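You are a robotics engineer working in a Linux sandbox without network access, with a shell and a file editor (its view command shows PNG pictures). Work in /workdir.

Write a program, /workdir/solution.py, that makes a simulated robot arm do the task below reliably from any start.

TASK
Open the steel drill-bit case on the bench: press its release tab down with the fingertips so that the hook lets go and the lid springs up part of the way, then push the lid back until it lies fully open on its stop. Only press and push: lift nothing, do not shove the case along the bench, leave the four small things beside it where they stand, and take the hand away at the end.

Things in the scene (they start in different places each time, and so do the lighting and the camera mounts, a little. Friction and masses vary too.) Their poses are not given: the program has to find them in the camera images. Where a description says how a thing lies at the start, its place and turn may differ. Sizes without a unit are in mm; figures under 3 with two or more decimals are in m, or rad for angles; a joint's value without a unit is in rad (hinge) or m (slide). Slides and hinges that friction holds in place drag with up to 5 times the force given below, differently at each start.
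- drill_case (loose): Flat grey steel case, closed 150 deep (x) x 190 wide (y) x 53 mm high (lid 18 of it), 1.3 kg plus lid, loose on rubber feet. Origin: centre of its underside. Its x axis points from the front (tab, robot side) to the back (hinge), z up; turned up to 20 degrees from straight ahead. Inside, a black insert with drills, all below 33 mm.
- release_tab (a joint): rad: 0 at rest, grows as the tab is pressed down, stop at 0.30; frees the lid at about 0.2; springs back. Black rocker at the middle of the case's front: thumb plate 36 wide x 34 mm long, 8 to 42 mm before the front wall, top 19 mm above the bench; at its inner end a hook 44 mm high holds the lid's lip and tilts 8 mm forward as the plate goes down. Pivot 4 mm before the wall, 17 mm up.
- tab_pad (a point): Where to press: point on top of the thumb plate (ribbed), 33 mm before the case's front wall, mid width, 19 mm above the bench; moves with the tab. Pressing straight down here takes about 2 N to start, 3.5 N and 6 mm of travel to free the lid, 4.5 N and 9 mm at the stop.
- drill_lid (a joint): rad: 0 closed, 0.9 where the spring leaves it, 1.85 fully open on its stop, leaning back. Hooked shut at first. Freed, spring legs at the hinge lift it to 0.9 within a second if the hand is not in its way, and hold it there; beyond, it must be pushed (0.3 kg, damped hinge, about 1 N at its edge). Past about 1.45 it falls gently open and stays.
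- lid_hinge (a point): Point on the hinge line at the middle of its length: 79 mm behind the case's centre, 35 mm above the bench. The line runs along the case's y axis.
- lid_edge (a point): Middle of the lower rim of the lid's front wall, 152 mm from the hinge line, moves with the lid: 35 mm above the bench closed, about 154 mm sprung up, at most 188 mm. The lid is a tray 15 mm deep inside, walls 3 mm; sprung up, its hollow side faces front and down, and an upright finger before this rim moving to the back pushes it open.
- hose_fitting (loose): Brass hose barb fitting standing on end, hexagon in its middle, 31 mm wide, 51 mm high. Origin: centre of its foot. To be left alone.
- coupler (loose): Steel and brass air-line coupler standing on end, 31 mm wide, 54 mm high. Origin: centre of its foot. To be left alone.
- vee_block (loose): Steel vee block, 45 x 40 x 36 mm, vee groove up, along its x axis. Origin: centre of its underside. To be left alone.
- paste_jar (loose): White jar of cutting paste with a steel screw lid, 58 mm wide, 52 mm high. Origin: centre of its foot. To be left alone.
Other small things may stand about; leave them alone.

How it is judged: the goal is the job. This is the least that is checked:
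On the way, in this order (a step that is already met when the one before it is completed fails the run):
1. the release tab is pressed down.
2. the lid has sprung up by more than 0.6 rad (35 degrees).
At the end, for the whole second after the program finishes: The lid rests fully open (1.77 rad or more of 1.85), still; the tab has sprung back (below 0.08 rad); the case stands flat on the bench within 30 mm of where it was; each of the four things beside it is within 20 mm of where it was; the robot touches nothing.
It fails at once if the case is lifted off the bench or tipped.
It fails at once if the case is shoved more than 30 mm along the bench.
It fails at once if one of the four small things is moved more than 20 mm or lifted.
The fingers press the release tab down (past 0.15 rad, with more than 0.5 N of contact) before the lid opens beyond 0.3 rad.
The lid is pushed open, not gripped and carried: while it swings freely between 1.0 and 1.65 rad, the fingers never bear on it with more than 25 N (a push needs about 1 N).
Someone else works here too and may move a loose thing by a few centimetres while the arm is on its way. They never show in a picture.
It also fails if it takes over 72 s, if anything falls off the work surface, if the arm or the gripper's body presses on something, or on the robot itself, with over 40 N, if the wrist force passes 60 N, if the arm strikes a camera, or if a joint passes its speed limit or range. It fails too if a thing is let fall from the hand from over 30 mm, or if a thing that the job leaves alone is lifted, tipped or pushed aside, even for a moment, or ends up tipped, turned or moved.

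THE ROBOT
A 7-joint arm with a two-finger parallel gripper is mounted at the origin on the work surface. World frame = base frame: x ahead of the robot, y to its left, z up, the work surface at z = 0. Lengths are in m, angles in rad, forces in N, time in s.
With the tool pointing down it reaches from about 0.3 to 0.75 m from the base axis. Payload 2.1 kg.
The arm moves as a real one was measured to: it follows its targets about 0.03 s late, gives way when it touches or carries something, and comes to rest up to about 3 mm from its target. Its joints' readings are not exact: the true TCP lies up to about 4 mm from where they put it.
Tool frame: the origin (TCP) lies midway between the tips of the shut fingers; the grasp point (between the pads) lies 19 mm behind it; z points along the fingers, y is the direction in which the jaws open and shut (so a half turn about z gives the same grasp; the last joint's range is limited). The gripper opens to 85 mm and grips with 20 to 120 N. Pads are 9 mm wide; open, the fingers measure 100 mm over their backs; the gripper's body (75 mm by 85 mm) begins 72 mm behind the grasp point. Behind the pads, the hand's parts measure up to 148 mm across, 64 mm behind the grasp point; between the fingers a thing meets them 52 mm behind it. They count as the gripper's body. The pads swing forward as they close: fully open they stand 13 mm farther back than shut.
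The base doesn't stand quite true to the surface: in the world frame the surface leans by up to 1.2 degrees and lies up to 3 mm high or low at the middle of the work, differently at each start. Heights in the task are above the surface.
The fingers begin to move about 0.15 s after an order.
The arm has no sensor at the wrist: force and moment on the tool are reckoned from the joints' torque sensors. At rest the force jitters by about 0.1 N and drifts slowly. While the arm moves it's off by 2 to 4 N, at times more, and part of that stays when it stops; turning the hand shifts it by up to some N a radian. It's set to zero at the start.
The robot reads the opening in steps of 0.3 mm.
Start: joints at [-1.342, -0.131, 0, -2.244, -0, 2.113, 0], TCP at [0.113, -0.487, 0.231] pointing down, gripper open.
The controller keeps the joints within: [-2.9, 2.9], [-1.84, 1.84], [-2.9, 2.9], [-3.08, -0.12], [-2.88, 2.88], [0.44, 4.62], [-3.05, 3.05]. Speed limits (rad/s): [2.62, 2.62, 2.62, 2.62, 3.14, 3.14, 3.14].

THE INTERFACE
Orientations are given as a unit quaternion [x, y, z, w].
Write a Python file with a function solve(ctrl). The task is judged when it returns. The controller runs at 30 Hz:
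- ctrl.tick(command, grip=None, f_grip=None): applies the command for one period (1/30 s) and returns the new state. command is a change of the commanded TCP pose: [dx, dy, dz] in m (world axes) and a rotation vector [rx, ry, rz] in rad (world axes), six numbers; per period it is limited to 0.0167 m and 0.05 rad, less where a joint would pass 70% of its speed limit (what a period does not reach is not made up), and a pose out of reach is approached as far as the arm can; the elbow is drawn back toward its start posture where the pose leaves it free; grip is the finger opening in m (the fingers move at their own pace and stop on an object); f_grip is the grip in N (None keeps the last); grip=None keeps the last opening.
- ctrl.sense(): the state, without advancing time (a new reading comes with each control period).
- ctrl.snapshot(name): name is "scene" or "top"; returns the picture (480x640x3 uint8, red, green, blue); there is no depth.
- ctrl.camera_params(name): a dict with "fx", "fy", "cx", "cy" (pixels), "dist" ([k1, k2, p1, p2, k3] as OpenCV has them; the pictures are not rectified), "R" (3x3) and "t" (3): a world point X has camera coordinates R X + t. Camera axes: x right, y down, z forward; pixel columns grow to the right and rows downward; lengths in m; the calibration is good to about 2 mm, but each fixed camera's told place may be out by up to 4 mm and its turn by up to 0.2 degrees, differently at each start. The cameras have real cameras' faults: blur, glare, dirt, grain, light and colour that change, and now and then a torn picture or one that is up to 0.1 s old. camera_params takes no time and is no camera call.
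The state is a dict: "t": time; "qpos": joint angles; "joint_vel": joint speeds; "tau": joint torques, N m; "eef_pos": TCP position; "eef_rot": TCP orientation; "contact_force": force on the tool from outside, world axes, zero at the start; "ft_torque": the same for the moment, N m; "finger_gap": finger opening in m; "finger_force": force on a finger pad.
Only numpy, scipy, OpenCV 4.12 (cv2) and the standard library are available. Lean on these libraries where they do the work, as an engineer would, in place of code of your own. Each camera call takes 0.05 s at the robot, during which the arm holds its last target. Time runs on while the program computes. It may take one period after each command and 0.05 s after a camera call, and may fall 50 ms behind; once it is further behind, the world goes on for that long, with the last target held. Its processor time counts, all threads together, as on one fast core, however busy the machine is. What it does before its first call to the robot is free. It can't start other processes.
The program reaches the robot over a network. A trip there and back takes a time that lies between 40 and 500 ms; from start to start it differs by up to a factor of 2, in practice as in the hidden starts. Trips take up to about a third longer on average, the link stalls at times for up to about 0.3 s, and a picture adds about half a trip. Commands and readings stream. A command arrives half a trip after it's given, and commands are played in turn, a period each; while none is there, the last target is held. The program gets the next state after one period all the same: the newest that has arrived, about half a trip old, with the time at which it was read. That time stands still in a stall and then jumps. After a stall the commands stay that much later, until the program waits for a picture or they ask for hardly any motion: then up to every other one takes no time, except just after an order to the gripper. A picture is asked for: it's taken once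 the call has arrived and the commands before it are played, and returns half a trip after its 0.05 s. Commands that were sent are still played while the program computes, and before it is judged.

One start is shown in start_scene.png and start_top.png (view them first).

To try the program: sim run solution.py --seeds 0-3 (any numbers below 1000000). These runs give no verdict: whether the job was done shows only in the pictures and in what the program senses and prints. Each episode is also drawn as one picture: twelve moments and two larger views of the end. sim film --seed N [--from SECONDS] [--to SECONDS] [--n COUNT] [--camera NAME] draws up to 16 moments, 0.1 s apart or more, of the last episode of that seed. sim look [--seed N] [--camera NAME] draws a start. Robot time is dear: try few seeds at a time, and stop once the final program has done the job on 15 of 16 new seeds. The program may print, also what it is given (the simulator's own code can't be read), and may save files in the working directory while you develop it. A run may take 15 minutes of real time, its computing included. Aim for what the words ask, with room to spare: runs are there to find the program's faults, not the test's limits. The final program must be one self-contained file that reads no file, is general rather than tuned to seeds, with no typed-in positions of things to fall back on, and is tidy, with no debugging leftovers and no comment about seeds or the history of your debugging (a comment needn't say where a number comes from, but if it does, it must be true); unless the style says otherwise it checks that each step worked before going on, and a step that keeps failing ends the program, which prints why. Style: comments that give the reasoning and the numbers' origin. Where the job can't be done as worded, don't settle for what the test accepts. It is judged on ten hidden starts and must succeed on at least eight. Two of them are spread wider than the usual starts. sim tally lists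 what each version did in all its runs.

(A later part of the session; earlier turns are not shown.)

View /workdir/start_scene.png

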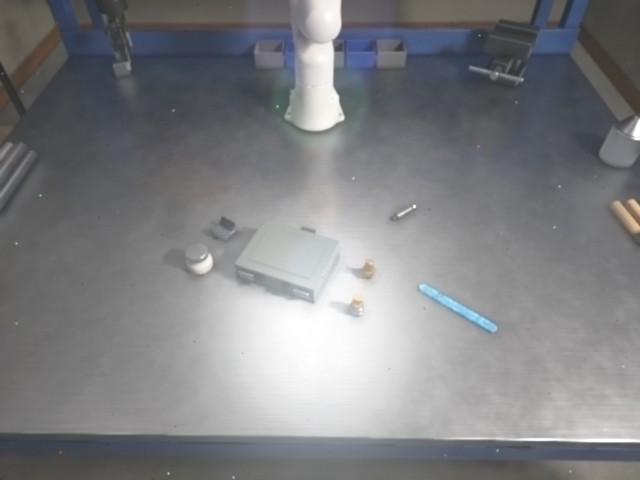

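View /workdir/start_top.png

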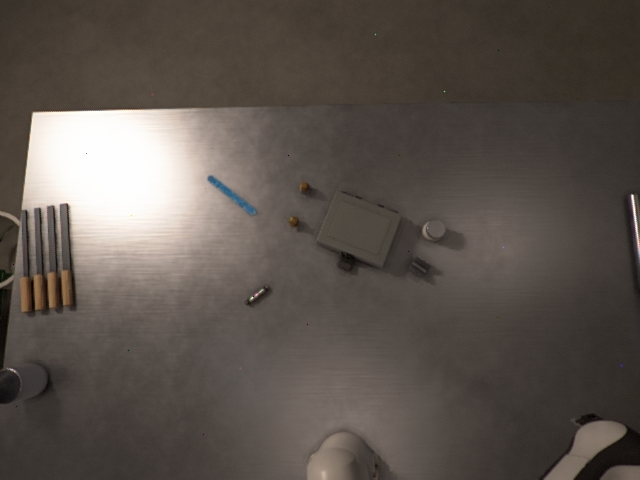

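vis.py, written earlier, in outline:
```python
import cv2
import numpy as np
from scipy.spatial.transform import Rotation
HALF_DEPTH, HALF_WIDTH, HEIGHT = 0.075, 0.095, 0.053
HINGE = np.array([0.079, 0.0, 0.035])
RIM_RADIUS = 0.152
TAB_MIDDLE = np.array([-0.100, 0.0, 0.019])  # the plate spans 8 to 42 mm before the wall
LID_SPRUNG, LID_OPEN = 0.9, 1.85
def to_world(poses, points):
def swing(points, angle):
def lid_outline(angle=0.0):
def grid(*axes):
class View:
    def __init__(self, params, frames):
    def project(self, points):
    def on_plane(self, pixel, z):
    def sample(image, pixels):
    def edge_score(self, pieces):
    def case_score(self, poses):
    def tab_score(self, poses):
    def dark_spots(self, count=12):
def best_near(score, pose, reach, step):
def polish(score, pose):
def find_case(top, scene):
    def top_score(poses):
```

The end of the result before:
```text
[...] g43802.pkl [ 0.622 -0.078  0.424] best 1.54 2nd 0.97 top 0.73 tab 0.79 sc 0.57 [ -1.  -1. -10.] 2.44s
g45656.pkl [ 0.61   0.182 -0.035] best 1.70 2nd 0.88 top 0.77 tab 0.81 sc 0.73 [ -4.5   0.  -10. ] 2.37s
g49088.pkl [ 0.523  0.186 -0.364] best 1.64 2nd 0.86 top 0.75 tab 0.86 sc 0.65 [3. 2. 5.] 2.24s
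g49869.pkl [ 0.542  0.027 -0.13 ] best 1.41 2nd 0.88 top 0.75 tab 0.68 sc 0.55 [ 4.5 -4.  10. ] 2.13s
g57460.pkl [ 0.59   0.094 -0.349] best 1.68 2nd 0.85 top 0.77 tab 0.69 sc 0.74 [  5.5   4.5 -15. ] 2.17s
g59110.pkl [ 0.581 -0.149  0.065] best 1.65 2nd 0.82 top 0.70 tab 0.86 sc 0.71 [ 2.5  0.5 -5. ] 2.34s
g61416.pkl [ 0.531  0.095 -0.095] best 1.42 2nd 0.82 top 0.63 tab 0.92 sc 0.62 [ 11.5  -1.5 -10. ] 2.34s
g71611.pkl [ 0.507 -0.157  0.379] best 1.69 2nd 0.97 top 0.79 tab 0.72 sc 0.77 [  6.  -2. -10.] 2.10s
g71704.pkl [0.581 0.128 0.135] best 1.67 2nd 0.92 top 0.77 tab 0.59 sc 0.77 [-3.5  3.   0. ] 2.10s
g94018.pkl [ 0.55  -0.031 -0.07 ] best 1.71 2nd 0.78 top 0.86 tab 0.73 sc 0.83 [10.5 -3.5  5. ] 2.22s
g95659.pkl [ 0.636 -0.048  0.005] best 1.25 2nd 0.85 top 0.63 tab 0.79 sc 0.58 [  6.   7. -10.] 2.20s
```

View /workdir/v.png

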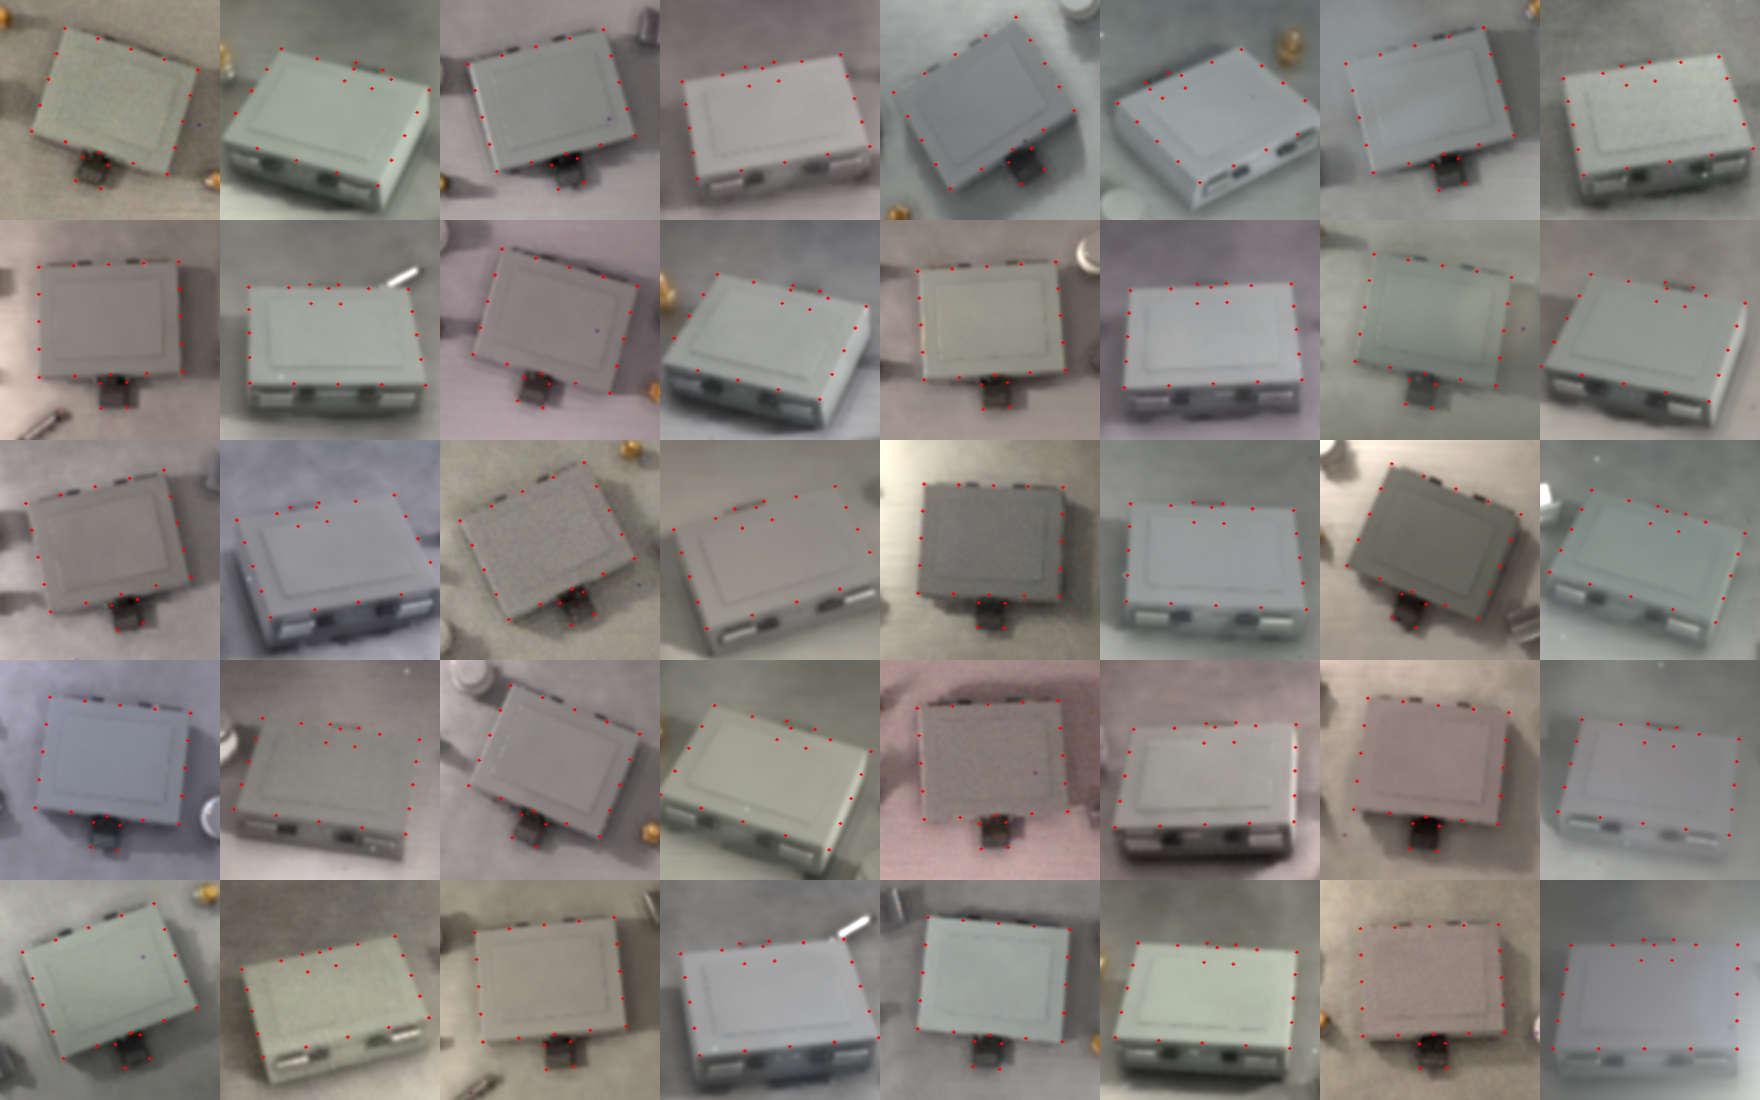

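```bash
cd /workdir; cat > arm.py <<'E'


class Arm:
    """Streams smooth moves and keeps track of the pose it has commanded."""

    def __init__(self, ctrl):
        self.ctrl = ctrl
        self.state = ctrl.sense()
        self.pos = np.array(self.state["eef_pos"], float)
        self.rot = Rotation.from_quat(self.state["eef_rot"])
        self.log=[]

    def step(self, pos, rot, grip=None):
        command = np.r_[pos - self.pos, (rot * self.rot.inv()).as_rotvec()]
        self.state = self.ctrl.tick(command, grip=grip)
        self.pos, self.rot = np.array(pos, float), rot
        s=self.state; self.log.append(np.r_[s['t'],self.pos,s['eef_pos'],s['contact_force'],s['qpos']])

    def hold(self, seconds, grip=None):
        for _ in range(round(seconds * 30)):
            self.step(self.pos, self.rot, grip)

    def move(self, goal, rot=None, speed=0.25):
        """Ease to goal, swinging round the base so that the hand never passes close to it."""
        first = self.rot
        turn = np.zeros(3) if rot is None else (rot * first.inv()).as_rotvec()
        a, b = (np.array([np.hypot(p[0], p[1]), np.arctan2(p[1], p[0]), p[2]]) for p in (self.pos, goal))
        seconds = max(np.linalg.norm(goal - self.pos) / speed, np.linalg.norm(turn) / 0.7, 0.2)
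        for u in np.linspace(0, 1, int(seconds * 30) + 2)[1:]:
            u = (1 - np.cos(np.pi * u)) / 2
            radius, bearing, z = a + u * (b - a)
            self.step([radius * np.cos(bearing), radius * np.sin(bearing), z], Rotation.from_rotvec(u * turn) * first)
E
cat vis.py arm.py > exp.py; cat >> exp.py <<'E'
import pickle
def solve(ctrl):
    D={'pics':[]}
    def look(n,k=1,tag=''):
        fr=[ctrl.snapshot(n) for _ in range(k)]; D['pics'].append((tag,n,fr)); D[n+'_p']=ctrl.camera_params(n); return View(ctrl.camera_params(n),fr)
    arm=Arm(ctrl); arm.hold(.1,grip=0.0)
    fo,(pt,_),(ps,_)=find_case(look('top',1,'start'),look('scene',1,'start'))
    pose=pt+(ps-pt)*[.25,.45,.5]; D['pose']=(pose,pt,ps); print(pose)
    W=lambda x,z: to_world(pose,np.array([x,0,z]))[0]
    rot=Rotation.from_euler('xyz',[np.pi,-0.26,pose[2]])
    arm.move(W(-.104,.2),rot); arm.move(W(-.104,.08),speed=.12); arm.hold(.3)
    look('top',1,'hover'),look('scene',1,'hover')
    arm.move(W(-.104,.037),speed=.05); arm.hold(1.2)
    f0=arm.state['contact_force'].copy(); print(arm.state['eef_pos']-arm.pos,f0,arm.state['qpos'])
    while arm.pos[2]>0.0 and arm.state['contact_force'][2]-f0[2]<7:
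        arm.step(arm.pos-[0,0,.003/30],rot)
    arm.hold(1.5)
    look('top',1,'press'),look('scene',1,'press')
    arm.move(W(-.108,.04),speed=.05); arm.move(W(-.11,.135),speed=.1); arm.hold(.3)
    look('top',1,'sprung'),look('scene',1,'sprung')
    def P(a): return W(.079-.135*np.cos(a),.035+.135*np.sin(a))
    arm.move(W(-.05,.138),speed=.08)
    arm.move(P(.9),speed=.04)
    for a in np.linspace(.9,1.6,100): arm.step(P(a),rot)
    arm.hold(.3); look('scene',1,'pushed')
    arm.move(W(0,.19),speed=.08); arm.move(W(-.1,.26),speed=.15); arm.hold(.3)
    look('top',1,'end'),look('scene',1,'end')
    D['log']=np.array(arm.log)
    pickle.dump(D,open('/workdir/data/e%03d.pkl'%abs(int(pose[1]*1000)),'wb'))
E
sim run exp.py --seeds 0-1; ls data/e* pics
```

```text
seed 0: ran (34.18 s, 0.52 s of it while the program computed)
  peaks (forces smoothed over 0.04 s; joint_speed as a share of its limit): {'wrist_N': 11.93, 'joint_speed': 0.32}
  printed:
    [0.5635547  0.02594281 0.2543461 ]
    [-8.17011914e-04 -8.68855560e-04  3.15898167e-05] [-6.42240914 -3.96215041 -1.55723072] [-0.11365846  0.07098785  0.16122743 -2.73235277  0.46044726  3.04586697
     -0.6618868 ]
seed 1: ran (33.49 s, 0.46 s of it while the program computed)
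  peaks (forces smoothed over 0.04 s; joint_speed as a share of its limit): {'wrist_N': 12.42, 'joint_speed': 0.32}
  printed:
    [0.4933049  0.27577008 0.55109878]
    [-0.00048442 -0.00136574 -0.00011961] [-0.63135215  6.5826473   2.07697614] [ 0.30851535  0.06512085  0.1885308  -2.76680724  0.0391268   3.09060562
     -0.09472426]
seed 0 drawn, picture: /workdir/pics/film_22_0.png
seed 1 drawn, picture: /workdir/pics/film_22_1.png
2 run
data/e025.pkl
data/e275.pkl

pics:
film_22_0.png
film_22_1.png
look_1.png
```

```bash
cd /workdir; cat > p.py <<'E'
import pickle,glob,cv2,numpy as np
from vis import *
T=[]
for f in sorted(glob.glob('data/e*.pkl')):
    D=pickle.load(open(f,'rb')); L=D['log']
    i0=np.argmax(L[:,3]<0.0371)
    for r in L[i0-20::8]: print('%.2f'%r[0],np.round(r[1:4]*1000,1),np.round((r[4:7]-r[1:4])*1000,1),np.round(r[7:10],1))
    for tag,n,fr in D['pics'][2:]:
        v=View(D[n+'_p'],fr); c=v.project(to_world(D['pose'][0],np.array([0,0,.08])))[0].astype(int)
        T.append(cv2.resize(fr[0][c[1]-90:c[1]+90,c[0]-90:c[0]+90],(360,360),interpolation=cv2.INTER_CUBIC))
    T.append(T[-1]*0)
cv2.imwrite('v.png',np.vstack([np.hstack(T[i:i+5]) for i in range(0,20,5)])[...,::-1])
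E
python3 p.py; python3 -c "import matplotlib"
```

View /workdir/v.png

View /workdir/pics/film_22_0.png

```text
6.62 [ 4.629e+02 -2.000e-01  7.460e+01] [ 0.2 -0.9  5.6] [-7.6 -5.1 -2.3]
6.90 [ 4.629e+02 -2.000e-01  5.590e+01] [-0.5 -0.7 23.6] [-7.5 -4.8 -0.7]
7.12 [ 4.629e+02 -2.000e-01  3.950e+01] [-1.4 -0.9 27.8] [-8.2 -3.9 -0.6]
7.43 [ 4.629e+02 -2.000e-01  3.700e+01] [-2.  -0.9  8.2] [-7.  -5.7 -1.9]
7.72 [ 4.629e+02 -2.000e-01  3.700e+01] [-1.  -1.6 -0.1] [-6.5 -3.8 -2. ]
7.98 [ 4.629e+02 -2.000e-01  3.700e+01] [-0.8 -1.1  0.1] [-6.4 -4.  -1.9]
8.21 [ 4.629e+02 -2.000e-01  3.700e+01] [-0.8 -0.8  0.1] [-6.3 -3.9 -1.6]
8.53 [ 4.629e+02 -2.000e-01  3.700e+01] [-0.8 -0.9  0. ] [-6.4 -4.  -1.6]
8.78 [ 4.629e+02 -2.000e-01  3.620e+01] [-0.8 -0.9  0.8] [-6.4 -3.9 -1.6]
9.06 [ 4.629e+02 -2.000e-01  3.540e+01] [-0.9 -0.8  1.6] [-6.6 -4.1 -1.6]
9.31 [ 4.629e+02 -2.000e-01  3.460e+01] [-1.1 -0.7  2.3] [-6.6 -4.4 -1.2]
9.59 [ 4.629e+02 -2.000e-01  3.380e+01] [-1.3 -0.9  2. ] [-6.7 -4.5 -1.5]
9.82 [ 4.629e+02 -2.000e-01  3.300e+01] [-1.3 -1.   2.2] [-6.7 -5.2 -1.2]
10.06 [ 4.629e+02 -2.000e-01  3.220e+01] [-1.3 -1.2  2.3] [-7.1 -5.2 -0.8]
10.38 [ 4.629e+02 -2.000e-01  3.140e+01] [-1.3 -1.4  2.1] [-7.  -5.3 -0.6]
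10.66 [ 4.629e+02 -2.000e-01  3.060e+01] [-1.3 -1.1  2.1] [-6.8 -5.2 -0.6]
10.93 [ 4.629e+02 -2.000e-01  2.980e+01] [-1.3 -0.7  2.1] [-7.3 -4.9 -0.5]
11.19 [ 4.629e+02 -2.000e-01  2.900e+01] [-1.3 -0.6  2.1] [-7.5 -5.  -1.1]
11.43 [ 4.629e+02 -2.000e-01  2.820e+01] [-1.3 -0.6  2.2] [-7.9 -4.9 -1.4]
11.72 [ 4.629e+02 -2.000e-01  2.740e+01] [-1.3 -0.6  2.1] [-7.6 -4.8 -1.3]
11.93 [ 4.629e+02 -2.000e-01  2.660e+01] [-1.3 -0.6  2.3] [-7.  -4.7 -1.4]
12.23 [ 4.629e+02 -2.000e-01  2.580e+01] [-1.3 -0.6  2.2] [-7.1 -4.8 -1.6]
12.52 [ 4.629e+02 -2.000e-01  2.500e+01] [-1.3 -0.6  2.1] [-7.1 -4.5 -1.5]
12.80 [ 4.629e+02 -2.000e-01  2.420e+01] [-1.3 -0.6  2.1] [-6.8 -4.  -1.4]
13.03 [ 4.629e+02 -2.000e-01  2.340e+01] [-1.3 -0.6  2.2] [-6.8 -4.8 -1.1]
13.32 [ 4.629e+02 -2.000e-01  2.260e+01] [-1.3 -0.6  2.1] [-7.3 -5.2 -1. ]
13.59 [ 4.629e+02 -2.000e-01  2.180e+01] [-1.2 -0.6  2.1] [-8.  -4.7 -0.3]
13.84 [ 4.629e+02 -2.000e-01  2.100e+01] [-1.2 -0.6  2.7] [-8.6 -5.   0.9]
14.12 [ 4.629e+02 -2.000e-01  2.020e+01] [-1.3 -0.6  2.6] [-9.  -4.5  1.2]
14.33 [ 4.629e+02 -2.000e-01  1.940e+01] [-1.3 -0.6  2.9] [-9.2 -4.6  1.2]
14.58 [ 4.629e+02 -2.000e-01  1.860e+01] [-1.3 -0.6  3. ] [-9.1 -5.   1.3]
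14.91 [ 4.629e+02 -2.000e-01  1.780e+01] [-1.3 -0.6  2.8] [-8.9 -5.2  1.2]
15.17 [ 4.629e+02 -2.000e-01  1.700e+01] [-1.2 -0.6  2.9] [-9.5 -5.2  1.6]
15.46 [ 4.629e+02 -2.000e-01  1.620e+01] [-1.2 -0.6  2.9] [-9.3 -5.2  1.6]
15.69 [ 4.629e+02 -2.000e-01  1.540e+01] [-1.2 -0.6  3. ] [-8.6 -5.1  1.6]
15.99 [ 4.629e+02 -2.000e-01  1.460e+01] [-1.1 -0.5  3. ] [-9.  -4.3  1.5]
16.21 [ 4.629e+02 -2.000e-01  1.380e+01] [-1.  -0.5  3.2] [-9.  -4.3  1.7]
16.51 [ 4.629e+02 -2.000e-01  1.300e+01] [-0.9 -0.5  3.2] [-8.9 -4.1  2. ]
16.78 [ 4.629e+02 -2.000e-01  1.220e+01] [-0.8 -0.5  3.3] [-9.5 -4.   2.2]
17.00 [ 4.629e+02 -2.000e-01  1.140e+01] [-0.7 -0.5  3.6] [-9.4 -4.5  2.8]
17.32 [ 4.629e+02 -2.000e-01  1.060e+01] [-0.5 -0.4  3.7] [-10.8  -4.5   4.8]
17.54 [ 4.629e+02 -2.000e-01  1.030e+01] [-0.5 -0.4  3.9] [-11.7  -4.9   6.4]
17.86 [ 4.629e+02 -2.000e-01  1.030e+01] [-0.5 -0.5  3.8] [-13.2  -4.4   8.8]
18.07 [ 4.629e+02 -2.000e-01  1.030e+01] [-0.5 -0.5  3.8] [-13.   -4.4   8.8]
18.38 [ 4.629e+02 -2.000e-01  1.030e+01] [-0.5 -0.5  3.8] [-13.1  -4.5   8.9]
18.62 [ 4.629e+02 -2.000e-01  1.030e+01] [-0.5 -0.5  3.8] [-13.1  -4.5   8.9]
18.91 [ 4.629e+02 -2.000e-01  1.030e+01] [-0.5 -0.5  3.8] [-13.   -4.5   8.9]
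20.32 [461.3  -0.6  22.6] [ 1.1 -0.1 -8.5] [-13.   -4.4   9.1]
20.57 [459.1  -1.2  39.1] [  3.1   0.4 -22.8] [-9.3 -4.  -0.6]
20.85 [458.8  -1.3  49.7] [  2.1  -0.8 -16.5] [-7.5 -4.9 -2.5]
21.07 [458.1  -1.5  84.9] [  1.5  -0.6 -42.8] [-7.6 -4.8 -2.1]
21.38 [457.4  -1.7 122. ] [  3.   -1.2 -59.1] [-7.  -4.6 -2.8]
21.60 [457.1  -1.7 135. ] [  2.2  -0.9 -37.2] [-6.9 -5.  -3. ]
21.92 [457.1  -1.7 135. ] [ 0.2 -1.1 -1.5] [-7.7 -5.1 -1.3]
23.31 [472.8   2.  135.8] [-16.1  -4.7   0. ] [-7.7 -4.4 -2.5]
23.60 [502.9   9.9 137.4] [-40.2 -10.7  -1. ] [-8.6 -6.3 -3. ]
23.82 [515.3  13.4 138. ] [-29.4  -8.5  -1.5] [-5.9 -4.2 -2.1]
24.06 [522.3  15.1 138.4] [-16.2  -4.3   0.8] [-7.5 -5.1 -2.8]
24.41 [537.   18.8 139.4] [-21.   -6.2  -1.7] [-7.5 -5.7 -1.2]
24.61 [551.7  22.7 140.3] [-33.6  -9.6  -1.4] [-8.2 -4.6 -1.4]
24.93 [558.7  24.7 140.7] [-23.4  -7.   -1.2] [-8.8 -4.8 -2.1]
25.20 [563.2  25.9 144.2] [-13.8  -4.5  -3.5] [-11.4  -5.1  -1.5]
25.47 [569.3  27.4 148.5] [-11.8  -3.9  -7.6] [-9.1 -5.3 -0.8]
25.73 [575.6  29.1 152.5] [-14.   -4.4  -8.4] [-8.6 -5.1 -1.7]
25.98 [582.2  30.8 156. ] [-14.9  -4.6  -8.2] [-8.6 -5.7 -1.7]
26.20 [588.9  32.5 159.2] [-16.3  -4.9  -7.9] [-9.  -6.1 -3.2]
26.53 [595.8  34.3 162. ] [-15.   -4.6  -6.2] [-9.3 -5.5 -3. ]
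26.76 [602.8  36.1 164.4] [-16.4  -4.9  -5.9] [-8.6 -6.2 -3.6]
26.92 [609.9  38.  166.4] [-19.5  -5.7  -6.1] [-9.  -6.1 -3.4]
27.32 [617.2  39.9 167.9] [-16.2  -4.9  -3.8] [-7.9 -5.  -3.8]
27.58 [624.5  41.8 169. ] [-16.3  -4.9  -2.9] [-8.8 -4.6 -2.2]
27.82 [631.8  43.7 169.7] [-17.1  -5.1  -2.2] [-9.5 -5.3 -3. ]
28.12 [639.2  45.6 170. ] [-16.2  -4.8  -1.1] [-9.1 -4.7 -1.7]
28.40 [643.8  46.8 169.9] [-13.2  -4.   -0.2] [-7.8 -4.8 -1.8]
29.37 [643.1  46.6 170.1] [ 0.6 -0.6 -0.4] [-8.5 -4.7 -1.8]
29.68 [626.1  41.8 174.4] [17.6  4.2 -4.6] [-8.5 -4.7 -2.1]
29.95 [595.9  33.8 181.9] [ 38.6   8.9 -10.3] [-6.3 -4.  -2. ]
30.15 [570.3  27.5 188.3] [ 42.5   9.8 -10.1] [-6.2 -3.8 -1.5]
30.48 [562.   25.5 191.1] [23.6  4.8 -5.3] [-5.7 -4.6 -1.7]
30.76 [530.3  16.3 214.2] [ 36.7   9.1 -24.2] [-8.4 -4.9 -0.7]
30.98 [484.4   4.7 247.3] [ 77.5  19.8 -56.5] [-6.4 -4.6 -1.7]
31.29 [466.8   0.8 260. ] [ 56.1  12.  -37.6] [-7.4 -4.9 -2.8]
31.48 [466.8   0.8 260. ] [ 21.4   4.5 -13.3] [-6.9 -4.9 -1.8]
6.88 [404.7 221.3  74.6] [ 0.2 -1.1  5.7] [-1.6  6.9  1.6]
7.16 [404.7 221.3  55.9] [-0.7 -1.6 22.9] [-1.8  6.9  2. ]
7.42 [404.7 221.3  39.5] [-0.8 -1.7 21.8] [-1.5  6.5  1.9]
7.70 [404.7 221.3  37. ] [-1.  -2.   6.9] [0.3 7.  1.9]
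7.97 [404.7 221.3  37. ] [-1.  -2.  -0.4] [0.1 5.9 2. ]
8.22 [404.7 221.3  37. ] [-0.3 -1.5  0.1] [-0.2  6.6  2.1]
8.48 [404.7 221.3  37. ] [-0.5 -1.2 -0. ] [-0.5  6.5  2. ]
8.75 [404.7 221.3  37. ] [-0.5 -1.4 -0.1] [-0.6  6.6  2.1]
9.03 [404.7 221.3  36.2] [-0.5 -1.4  0.6] [-0.7  6.6  2.1]
9.28 [404.7 221.3  35.4] [-0.6 -1.4  1.3] [-0.7  6.7  2.1]
9.53 [404.7 221.3  34.6] [-0.6 -1.5  2.1] [-0.7  6.7  2.1]
9.84 [404.7 221.3  33.8] [-0.9 -1.6  2. ] [-1.   6.9  2.6]
10.02 [404.7 221.3  33. ] [-1.  -1.7  2.3] [-1.3  6.8  2. ]
10.38 [404.7 221.3  32.2] [-1.1 -1.7  2. ] [-0.5  6.5  2.3]
10.62 [404.7 221.3  31.4] [-1.1 -1.7  2.1] [-0.1  6.9  2.2]
10.90 [404.7 221.3  30.6] [-1.1 -1.7  2. ] [0.3 6.8 2.3]
11.15 [404.7 221.3  29.8] [-1.1 -1.7  2.1] [0.4 6.9 1.6]
11.43 [404.7 221.3  29. ] [-1.1 -1.7  2. ] [0.2 6.5 1.8]
11.69 [404.7 221.3  28.2] [-1.1 -1.7  2.1] [0.3 6.3 1.6]
11.97 [404.7 221.3  27.4] [-1.1 -1.7  2. ] [0.2 6.  1.5]
12.21 [404.7 221.3  26.6] [-1.1 -1.7  2.1] [0.3 6.  1.5]
12.51 [404.7 221.3  25.8] [-1.1 -1.7  2. ] [-0.2  6.1  2.5]
12.78 [404.7 221.3  25. ] [-1.1 -1.7  2. ] [-0.8  6.6  2.8]
13.01 [404.7 221.3  24.2] [-1.1 -1.7  2.1] [-0.5  6.2  2.7]
13.31 [404.7 221.3  23.4] [-1.1 -1.7  2. ] [-0.6  6.7  2.7]
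13.52 [404.7 221.3  22.6] [-1.1 -1.7  2.2] [-0.3  7.   3. ]
13.82 [404.7 221.3  21.8] [-1.1 -1.6  2.4] [-0.7  6.8  3.6]
14.10 [404.7 221.3  21. ] [-1.1 -1.6  2.7] [-1.3  6.8  4.4]
14.36 [404.7 221.3  20.2] [-1.2 -1.7  2.7] [-1.5  6.7  4.5]
14.57 [404.7 221.3  19.4] [-1.2 -1.7  2.9] [-1.6  6.7  4.3]
14.88 [404.7 221.3  18.6] [-1.2 -1.6  2.8] [-1.5  7.   4.4]
15.11 [404.7 221.3  17.8] [-1.2 -1.6  3. ] [-1.8  6.1  4.8]
15.43 [404.7 221.3  17. ] [-1.2 -1.6  2.9] [-1.5  6.1  4.8]
15.68 [404.7 221.3  16.2] [-1.2 -1.6  3. ] [-1.8  5.7  4.5]
15.95 [404.7 221.3  15.4] [-1.1 -1.6  3. ] [-2.5  5.9  4.2]
16.24 [404.7 221.3  14.6] [-1.1 -1.5  3. ] [-2.8  5.6  5. ]
16.51 [404.7 221.3  13.8] [-1.  -1.5  3.2] [-2.6  5.5  5. ]
16.77 [404.7 221.3  13. ] [-0.9 -1.4  3.3] [-2.9  5.4  5.8]
17.04 [404.7 221.3  12.2] [-0.9 -1.4  3.5] [-3.3  5.3  6.7]
17.30 [404.7 221.3  11.4] [-0.8 -1.3  3.8] [-4.4  5.1  8.8]
17.52 [404.7 221.3  11. ] [-0.8 -1.3  4.2] [-4.8  4.7 10.2]
17.75 [404.7 221.3  11. ] [-0.7 -1.3  4.1] [-6.1  4.2 12.6]
18.02 [404.7 221.3  11. ] [-0.7 -1.3  4.1] [-6.7  4.2 13.2]
18.36 [404.7 221.3  11. ] [-0.7 -1.3  4.1] [-6.8  4.2 13.4]
18.63 [404.7 221.3  11. ] [-0.7 -1.3  4.1] [-6.8  4.3 13.4]
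18.88 [404.7 221.3  11. ] [-0.7 -1.3  4.1] [-6.9  4.2 13.4]
20.27 [403.6 220.6  20.5] [ 0.4 -0.7 -5.5] [-7.   4.2 13.4]
20.53 [401.5 219.4  38.1] [  2.4   0.5 -21.4] [-3.2  5.6  4.5]
20.80 [401.2 219.1  46.8] [  1.9   0.1 -10.2] [-0.3  6.1  1.1]
21.08 [400.6 218.8  79.8] [  1.3  -0.7 -37.7] [-0.4  6.7 -1.4]
21.26 [399.9 218.4 118.3] [  3.1   0.2 -59.3] [-0.8  8.3 -0.9]
21.61 [399.6 218.2 135. ] [  1.1  -1.2 -23.4] [-0.6  6.7  0.9]
21.86 [399.6 218.2 135. ] [ 0.4 -1.2 -0.9] [-0.8  7.8  1.4]
23.03 [410.4 224.8 135.6] [-11.4  -8.1  -0.2] [-0.7  7.   1. ]
23.39 [436.9 241.  137.2] [-32.9 -21.2  -0.6] [-2.   6.   0.6]
23.65 [450.7 249.6 138. ] [-23.5 -15.8  -1.5] [-1.4  6.3  0.5]
23.92 [455.7 252.7 138.4] [-6.3 -4.9 -0.3] [-0.5  7.1  0.2]
24.14 [468.2 260.3 139.2] [-16.7 -11.3  -1.3] [-1.8  7.   0.2]
24.44 [481.5 268.5 140.2] [-19.2 -12.9  -0.9] [-2.3  6.9  0.7]
24.67 [488.8 273.  140.7] [-14.7 -10.   -0.5] [-0.9  7.   0.9]
24.98 [492.3 275.2 143.6] [-6.2 -4.8 -2.5] [-2.1  5.5  1.8]
25.17 [497.7 278.5 148. ] [-9.4 -6.8 -6.9] [-1.7  6.   1.9]
25.52 [503.2 281.9 152. ] [-8.9 -6.4 -5.9] [-1.1  6.3 -0.8]
25.78 [509.  285.4 155.6] [-9.3 -6.6 -5.3] [-0.7  6.9 -0.1]
26.02 [514.9 289.  158.9] [-10.3  -7.2  -5.3] [-0.9  5.8 -0.3]
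26.32 [520.9 292.7 161.7] [-9.7 -6.8 -4.3] [-0.5  6.4 -0.5]
26.57 [527.1 296.5 164.1] [-10.1  -7.   -3.8] [-1.4  5.7 -0.7]
26.80 [533.3 300.4 166.1] [-11.2  -7.7  -3.5] [-1.4  5.5  0.6]
27.12 [539.7 304.3 167.7] [-10.5  -7.3  -2.6] [-0.9  5.8  0. ]
27.37 [546.1 308.2 168.9] [-11.6  -7.9  -2. ] [-1.6  6.6 -0.2]
27.66 [552.6 312.2 169.7] [-11.   -7.5  -1.2] [-1.8  6.3  0.6]
27.93 [559.1 316.2 170. ] [-11.   -7.5  -0.5] [-1.4  7.2  0.3]
28.17 [564.  319.2 169.9] [-10.   -6.9   0.1] [-0.4  6.4  0.4]
28.91 [563.8 319.1 170. ] [-0.  -0.8 -0.2] [-0.9  6.3  0.3]
29.19 [551.1 311.2 173.6] [12.7  7.1 -3.8] [-0.6  6.6  0.1]
29.46 [525.2 295.3 181. ] [32.1 18.7 -9.7] [0.  6.8 0.5]
29.71 [501.3 280.7 187.7] [ 36.7  21.3 -10.5] [0.6 6.6 0.5]
29.98 [493.  275.6 190.3] [16.6  8.7 -4.3] [-0.1  7.3  0.9]
30.26 [468.9 260.6 210.1] [ 24.5  13.6 -19.7] [0.3 8.5 0.2]
30.51 [428.  235.4 243.8] [ 59.5  34.5 -48.3] [ 2.1  9.  -1. ]
30.71 [408.1 223.4 260. ] [ 49.8  28.3 -37.6] [0.2 8.  0.7]
31.06 [408.1 223.4 260. ] [2.3 0.  0. ] [-0.9  6.9  0.3]
Traceback (most recent call last):
  File "<string>", line 1, in <module>
    import matplotlib
ModuleNotFoundError: No module named 'matplotlib'
```

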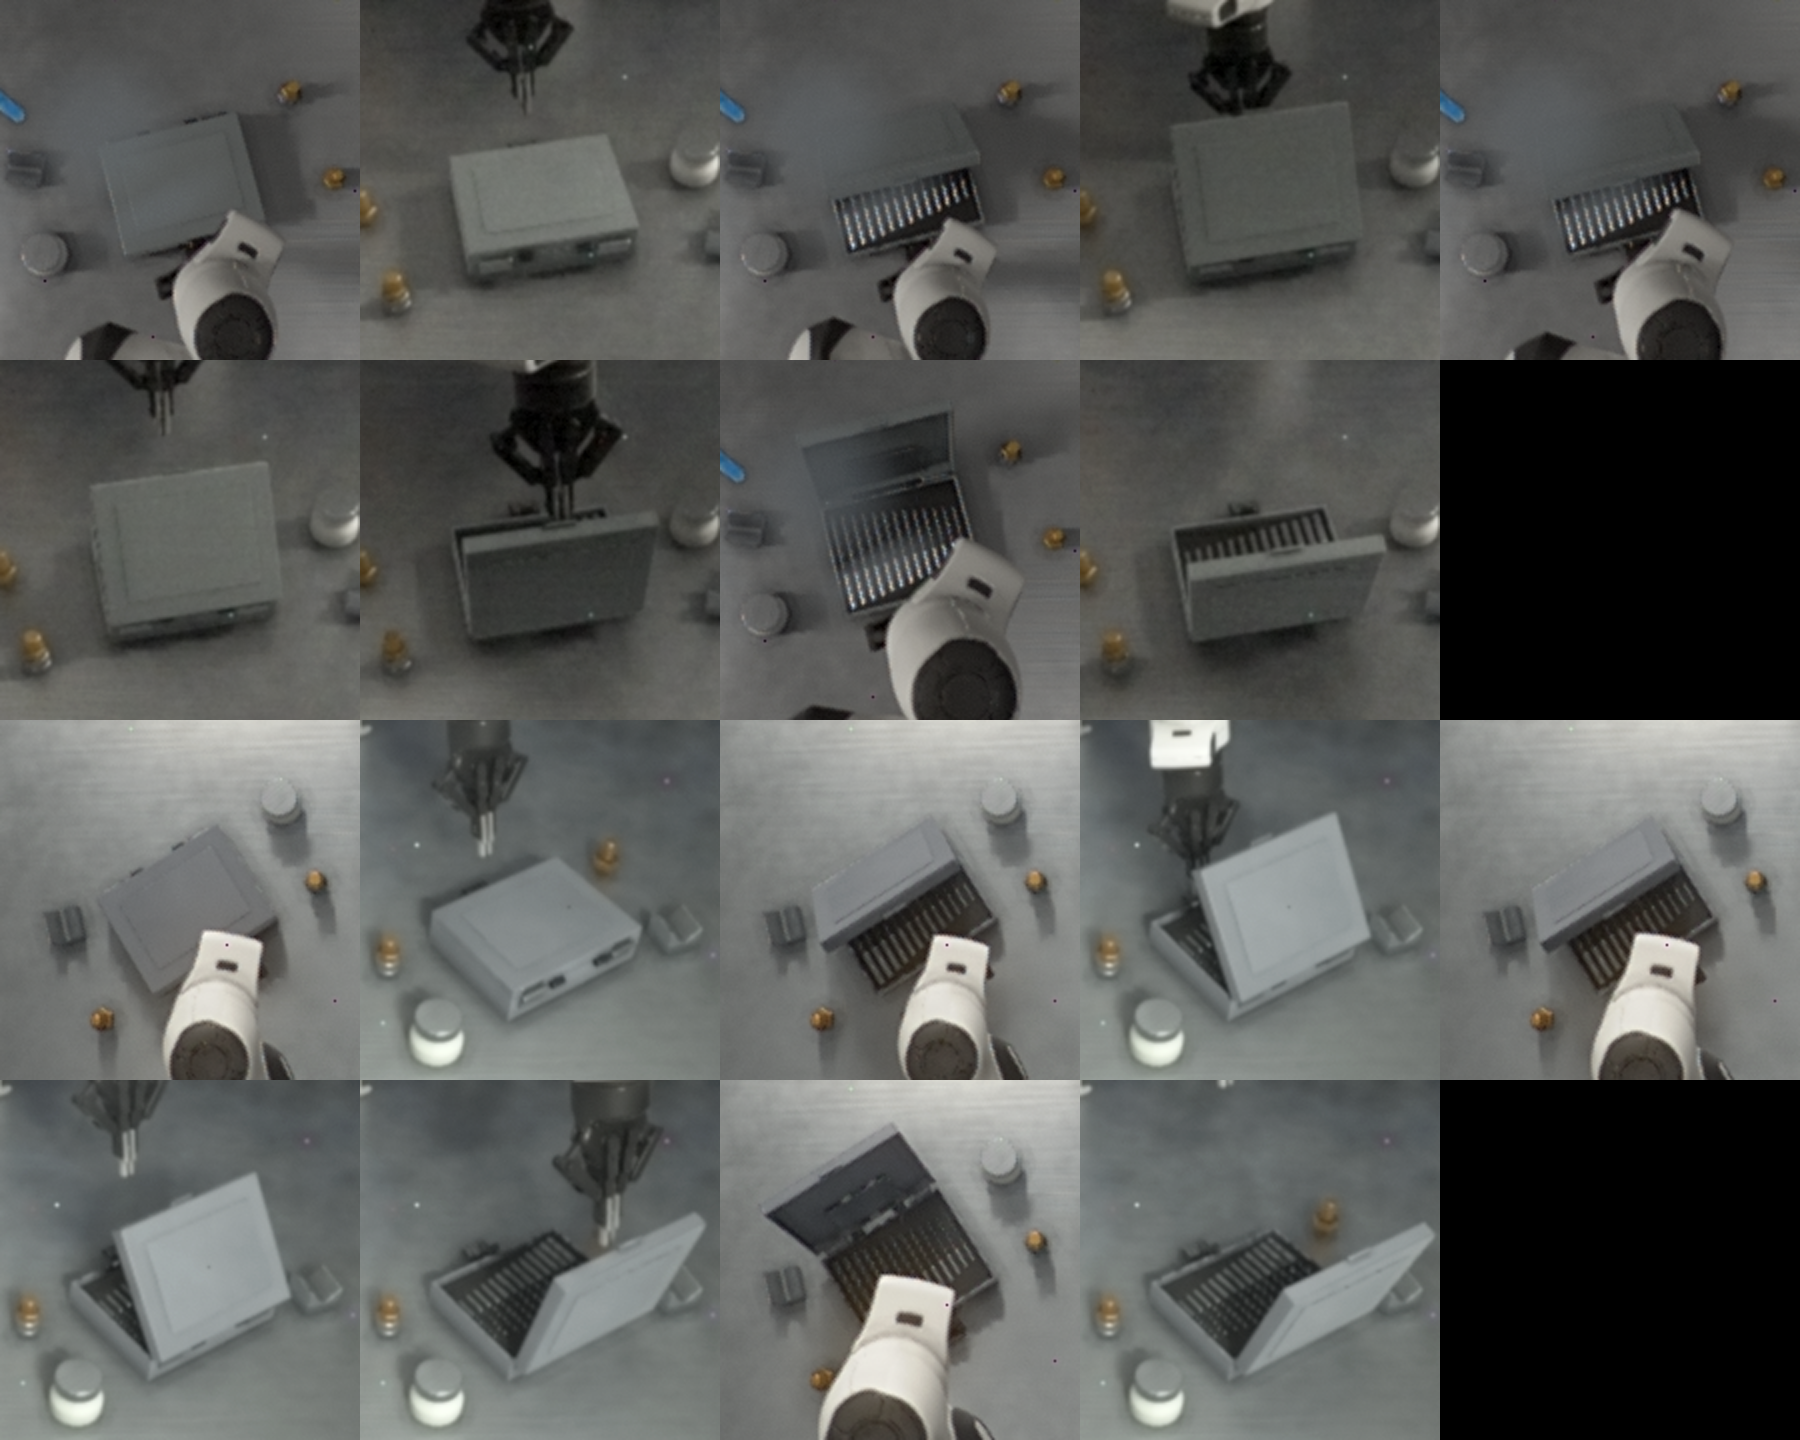

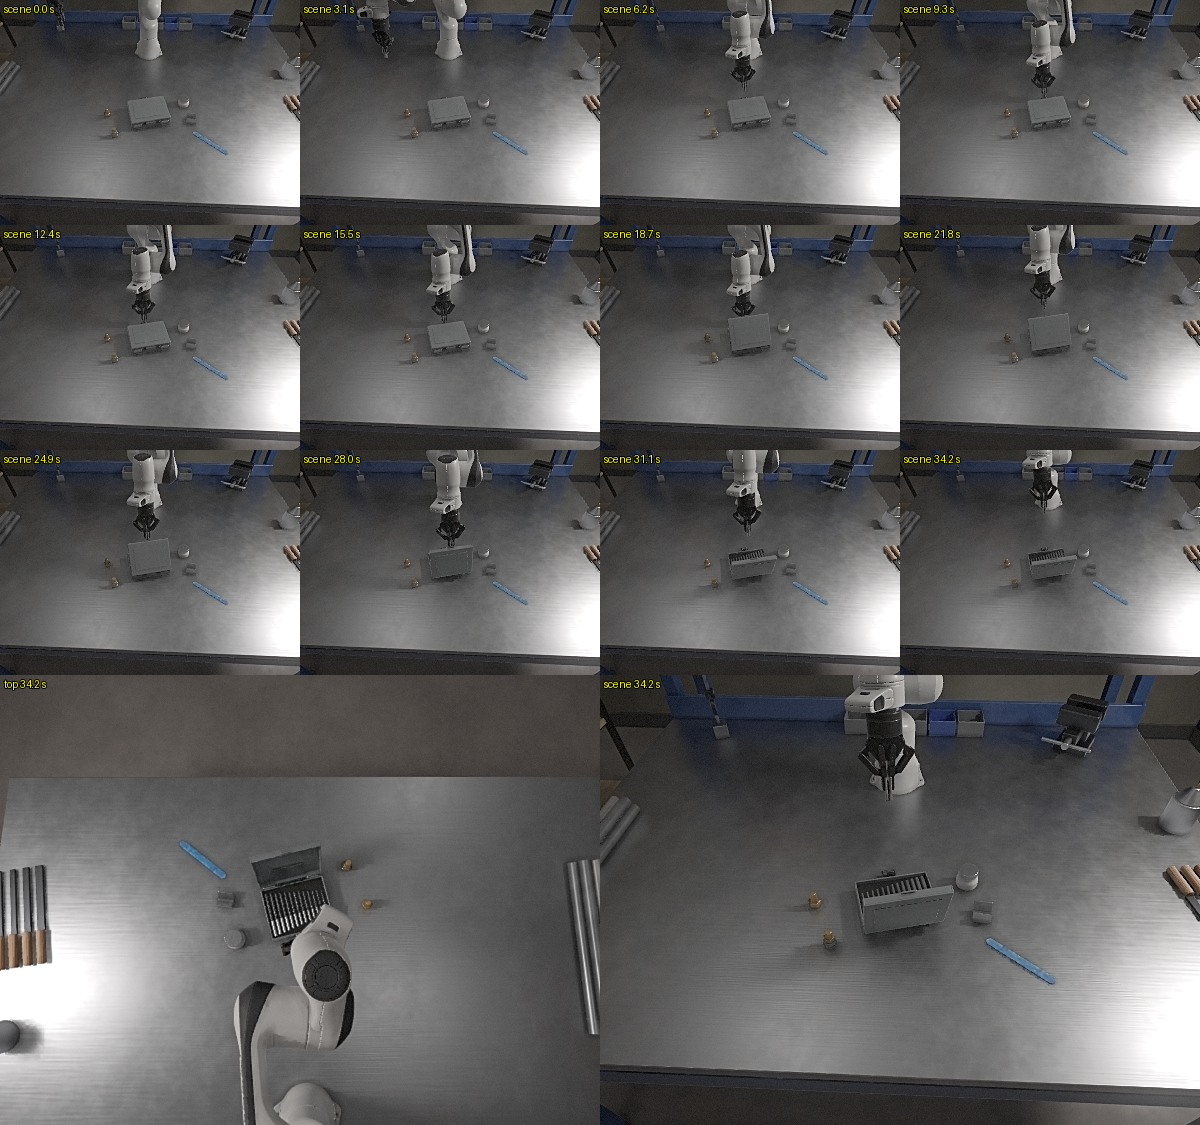

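```bash
cd /workdir; cat > k.py <<'E'
import numpy as np,pickle,glob
from scipy.optimize import least_squares
from vis import *
def fk(q,tool):
    T=np.eye(4)
    for (a,d,al),t in zip([(0,.333,0),(0,0,-1),(0,.316,1),(.0825,0,1),(-.0825,.384,-1),(0,0,1),(.088,.107+tool,1)],q):
        c,s,ca,sa=np.cos(t),np.sin(t),np.cos(al*np.pi/2),np.sin(al*np.pi/2)
        T=T@np.array([[c,-s,0,a],[s*ca,c*ca,-sa,-d*sa],[s*sa,c*sa,ca,d*ca],[0,0,0,1]])
    return T
q0=[-1.342,-.131,0,-2.244,0,2.113,0]; tool=fk(q0,0)[2,3]-.231; print(tool,fk(q0,tool)[:3,3])
for z in(.01,.08,.17,.3):
  for r in(.30,.33,.36,.4,.45,.75,.8):
    o=[]
    for tilt in(.05,.12,.2,.26):
        def f(v):
            T=fk([0,v[0],0,v[1],0,v[2],0],tool); return [T[0,3]-r,T[2,3]-z,T[0,2]-np.sin(tilt)]
        s=least_squares(f,[.2,-2.2,2.5]); o.append('%.2f%s'%(s.x[1],'!' if s.cost>1e-8 else ''))
    print(z,r,o)
for f in sorted(glob.glob('data/e*.pkl')):
    D=pickle.load(open(f,'rb'))
    A=np.arange(0,2.1,.01)
    for tag,n,fr in D['pics']:
        v=View(D[n+'_p'],fr); p=D['pose'][1 if n=='top' else 2]
        O=lid_outline(); rim=O[:12].copy(); rim=np.vstack([O[:8],O[12:]]); rim[...,2]=.035
        out=[]
        for M in(O,np.vstack([O,rim])):
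            s=v.edge_score(np.array([to_world(p,swing(M,a))[0] for a in A]))
            out.append('a=%.2f s=%.2f s0=%.2f 2nd=%.2f'%(A[s.argmax()],s.max(),s[0],s[abs(A-A[s.argmax()])>.08].max()))
        print(tag,n,out)
E
python3 k.py
```

```text
0.1915828326787826 [ 0.11340535 -0.48698148  0.231     ]
0.01 0.3 ['-3.08', '-3.13', '-3.19', '-3.23']
0.01 0.33 ['-2.99', '-3.04', '-3.10', '-3.14']
0.01 0.36 ['-2.89', '-2.95', '-3.01', '-3.06']
0.01 0.4 ['-2.77', '-2.83', '-2.89', '-2.94']
0.01 0.45 ['-2.61', '-2.68', '-2.74', '-2.79']
0.01 0.75 ['-1.37', '-1.49', '-1.61', '-1.69']
0.01 0.8 ['-0.96', '-1.15', '-1.32', '-1.42']
0.08 0.3 ['-3.07', '-3.14', '-3.21', '-3.27']
0.08 0.33 ['-2.98', '-3.05', '-3.12', '-3.17']
0.08 0.36 ['-2.89', '-2.96', '-3.03', '-3.08']
0.08 0.4 ['-2.77', '-2.83', '-2.91', '-2.96']
0.08 0.45 ['-2.61', '-2.68', '-2.75', '-2.80']
0.08 0.75 ['-1.37', '-1.49', '-1.62', '-1.70']
0.08 0.8 ['-0.95', '-1.15', '-1.32', '-1.43']
0.17 0.3 ['-2.96', '-3.03', '-3.10', '-3.16']
0.17 0.33 ['-2.88', '-2.95', '-3.03', '-3.08']
0.17 0.36 ['-2.80', '-2.87', '-2.95', '-3.00']
0.17 0.4 ['-2.69', '-2.76', '-2.84', '-2.89']
0.17 0.45 ['-2.54', '-2.61', '-2.69', '-2.75']
0.17 0.75 ['-1.29', '-1.43', '-1.56', '-1.66']
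0.17 0.8 ['-0.80', '-1.06', '-1.26', '-1.38']
0.3 0.3 ['-2.68', '-2.74', '-2.81', '-2.86']
0.3 0.33 ['-2.62', '-2.68', '-2.75', '-2.81']
0.3 0.36 ['-2.55', '-2.62', '-2.69', '-2.75']
0.3 0.4 ['-2.46', '-2.53', '-2.60', '-2.66']
0.3 0.45 ['-2.32', '-2.40', '-2.48', '-2.54']
0.3 0.75 ['-0.96', '-1.17', '-1.35', '-1.46']
0.3 0.8 ['-0.47!', '-0.47!', '-0.96', '-1.14']
start top ['a=0.00 s=0.74 s0=0.74 2nd=0.69', 'a=0.02 s=0.74 s0=0.74 2nd=0.70']
start scene ['a=0.04 s=0.79 s0=0.76 2nd=0.62', 'a=0.15 s=0.65 s0=0.58 2nd=0.61']
hover top ['a=0.00 s=0.70 s0=0.70 2nd=0.67', 'a=0.02 s=0.70 s0=0.70 2nd=0.67']
hover scene ['a=0.04 s=0.78 s0=0.75 2nd=0.64', 'a=0.14 s=0.66 s0=0.59 2nd=0.62']
press top ['a=0.10 s=0.40 s0=0.37 2nd=0.40', 'a=0.11 s=0.43 s0=0.40 2nd=0.42']
press scene ['a=0.79 s=0.60 s0=0.18 2nd=0.59', 'a=0.81 s=0.52 s0=0.23 2nd=0.49']
sprung top ['a=0.79 s=0.39 s0=0.36 2nd=0.39', 'a=0.08 s=0.41 s0=0.37 2nd=0.40']
sprung scene ['a=0.79 s=0.59 s0=0.18 2nd=0.57', 'a=0.80 s=0.48 s0=0.22 2nd=0.45']
pushed scene ['a=1.65 s=0.74 s0=0.34 2nd=0.73', 'a=1.64 s=0.71 s0=0.39 2nd=0.64']
end top ['a=0.17 s=0.60 s0=0.55 2nd=0.60', 'a=0.17 s=0.59 s0=0.53 2nd=0.59']
end scene ['a=1.72 s=0.74 s0=0.34 2nd=0.69', 'a=1.83 s=0.66 s0=0.45 2nd=0.63']
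start top ['a=0.00 s=0.59 s0=0.59 2nd=0.54', 'a=0.04 s=0.58 s0=0.57 2nd=0.52']
start scene ['a=0.02 s=0.74 s0=0.71 2nd=0.55', 'a=0.18 s=0.53 s0=0.46 2nd=0.48']
hover top ['a=0.01 s=0.56 s0=0.56 2nd=0.52', 'a=0.05 s=0.54 s0=0.53 2nd=0.52']
hover scene ['a=0.02 s=0.72 s0=0.70 2nd=0.55', 'a=0.18 s=0.52 s0=0.45 2nd=0.48']
press top ['a=0.90 s=0.57 s0=0.54 2nd=0.54', 'a=0.00 s=0.61 s0=0.61 2nd=0.60']
press scene ['a=0.84 s=0.75 s0=0.25 2nd=0.70', 'a=0.84 s=0.70 s0=0.27 2nd=0.63']
sprung top ['a=0.90 s=0.56 s0=0.53 2nd=0.53', 'a=0.04 s=0.59 s0=0.58 2nd=0.57']
sprung scene ['a=0.84 s=0.75 s0=0.22 2nd=0.70', 'a=0.84 s=0.70 s0=0.27 2nd=0.63']
pushed scene ['a=1.62 s=0.66 s0=0.38 2nd=0.58', 'a=1.74 s=0.59 s0=0.47 2nd=0.53']
end top ['a=0.09 s=0.72 s0=0.69 2nd=0.69', 'a=0.09 s=0.70 s0=0.67 2nd=0.68']
end scene ['a=1.71 s=0.66 s0=0.42 2nd=0.58', 'a=1.83 s=0.60 s0=0.49 2nd=0.56']
```

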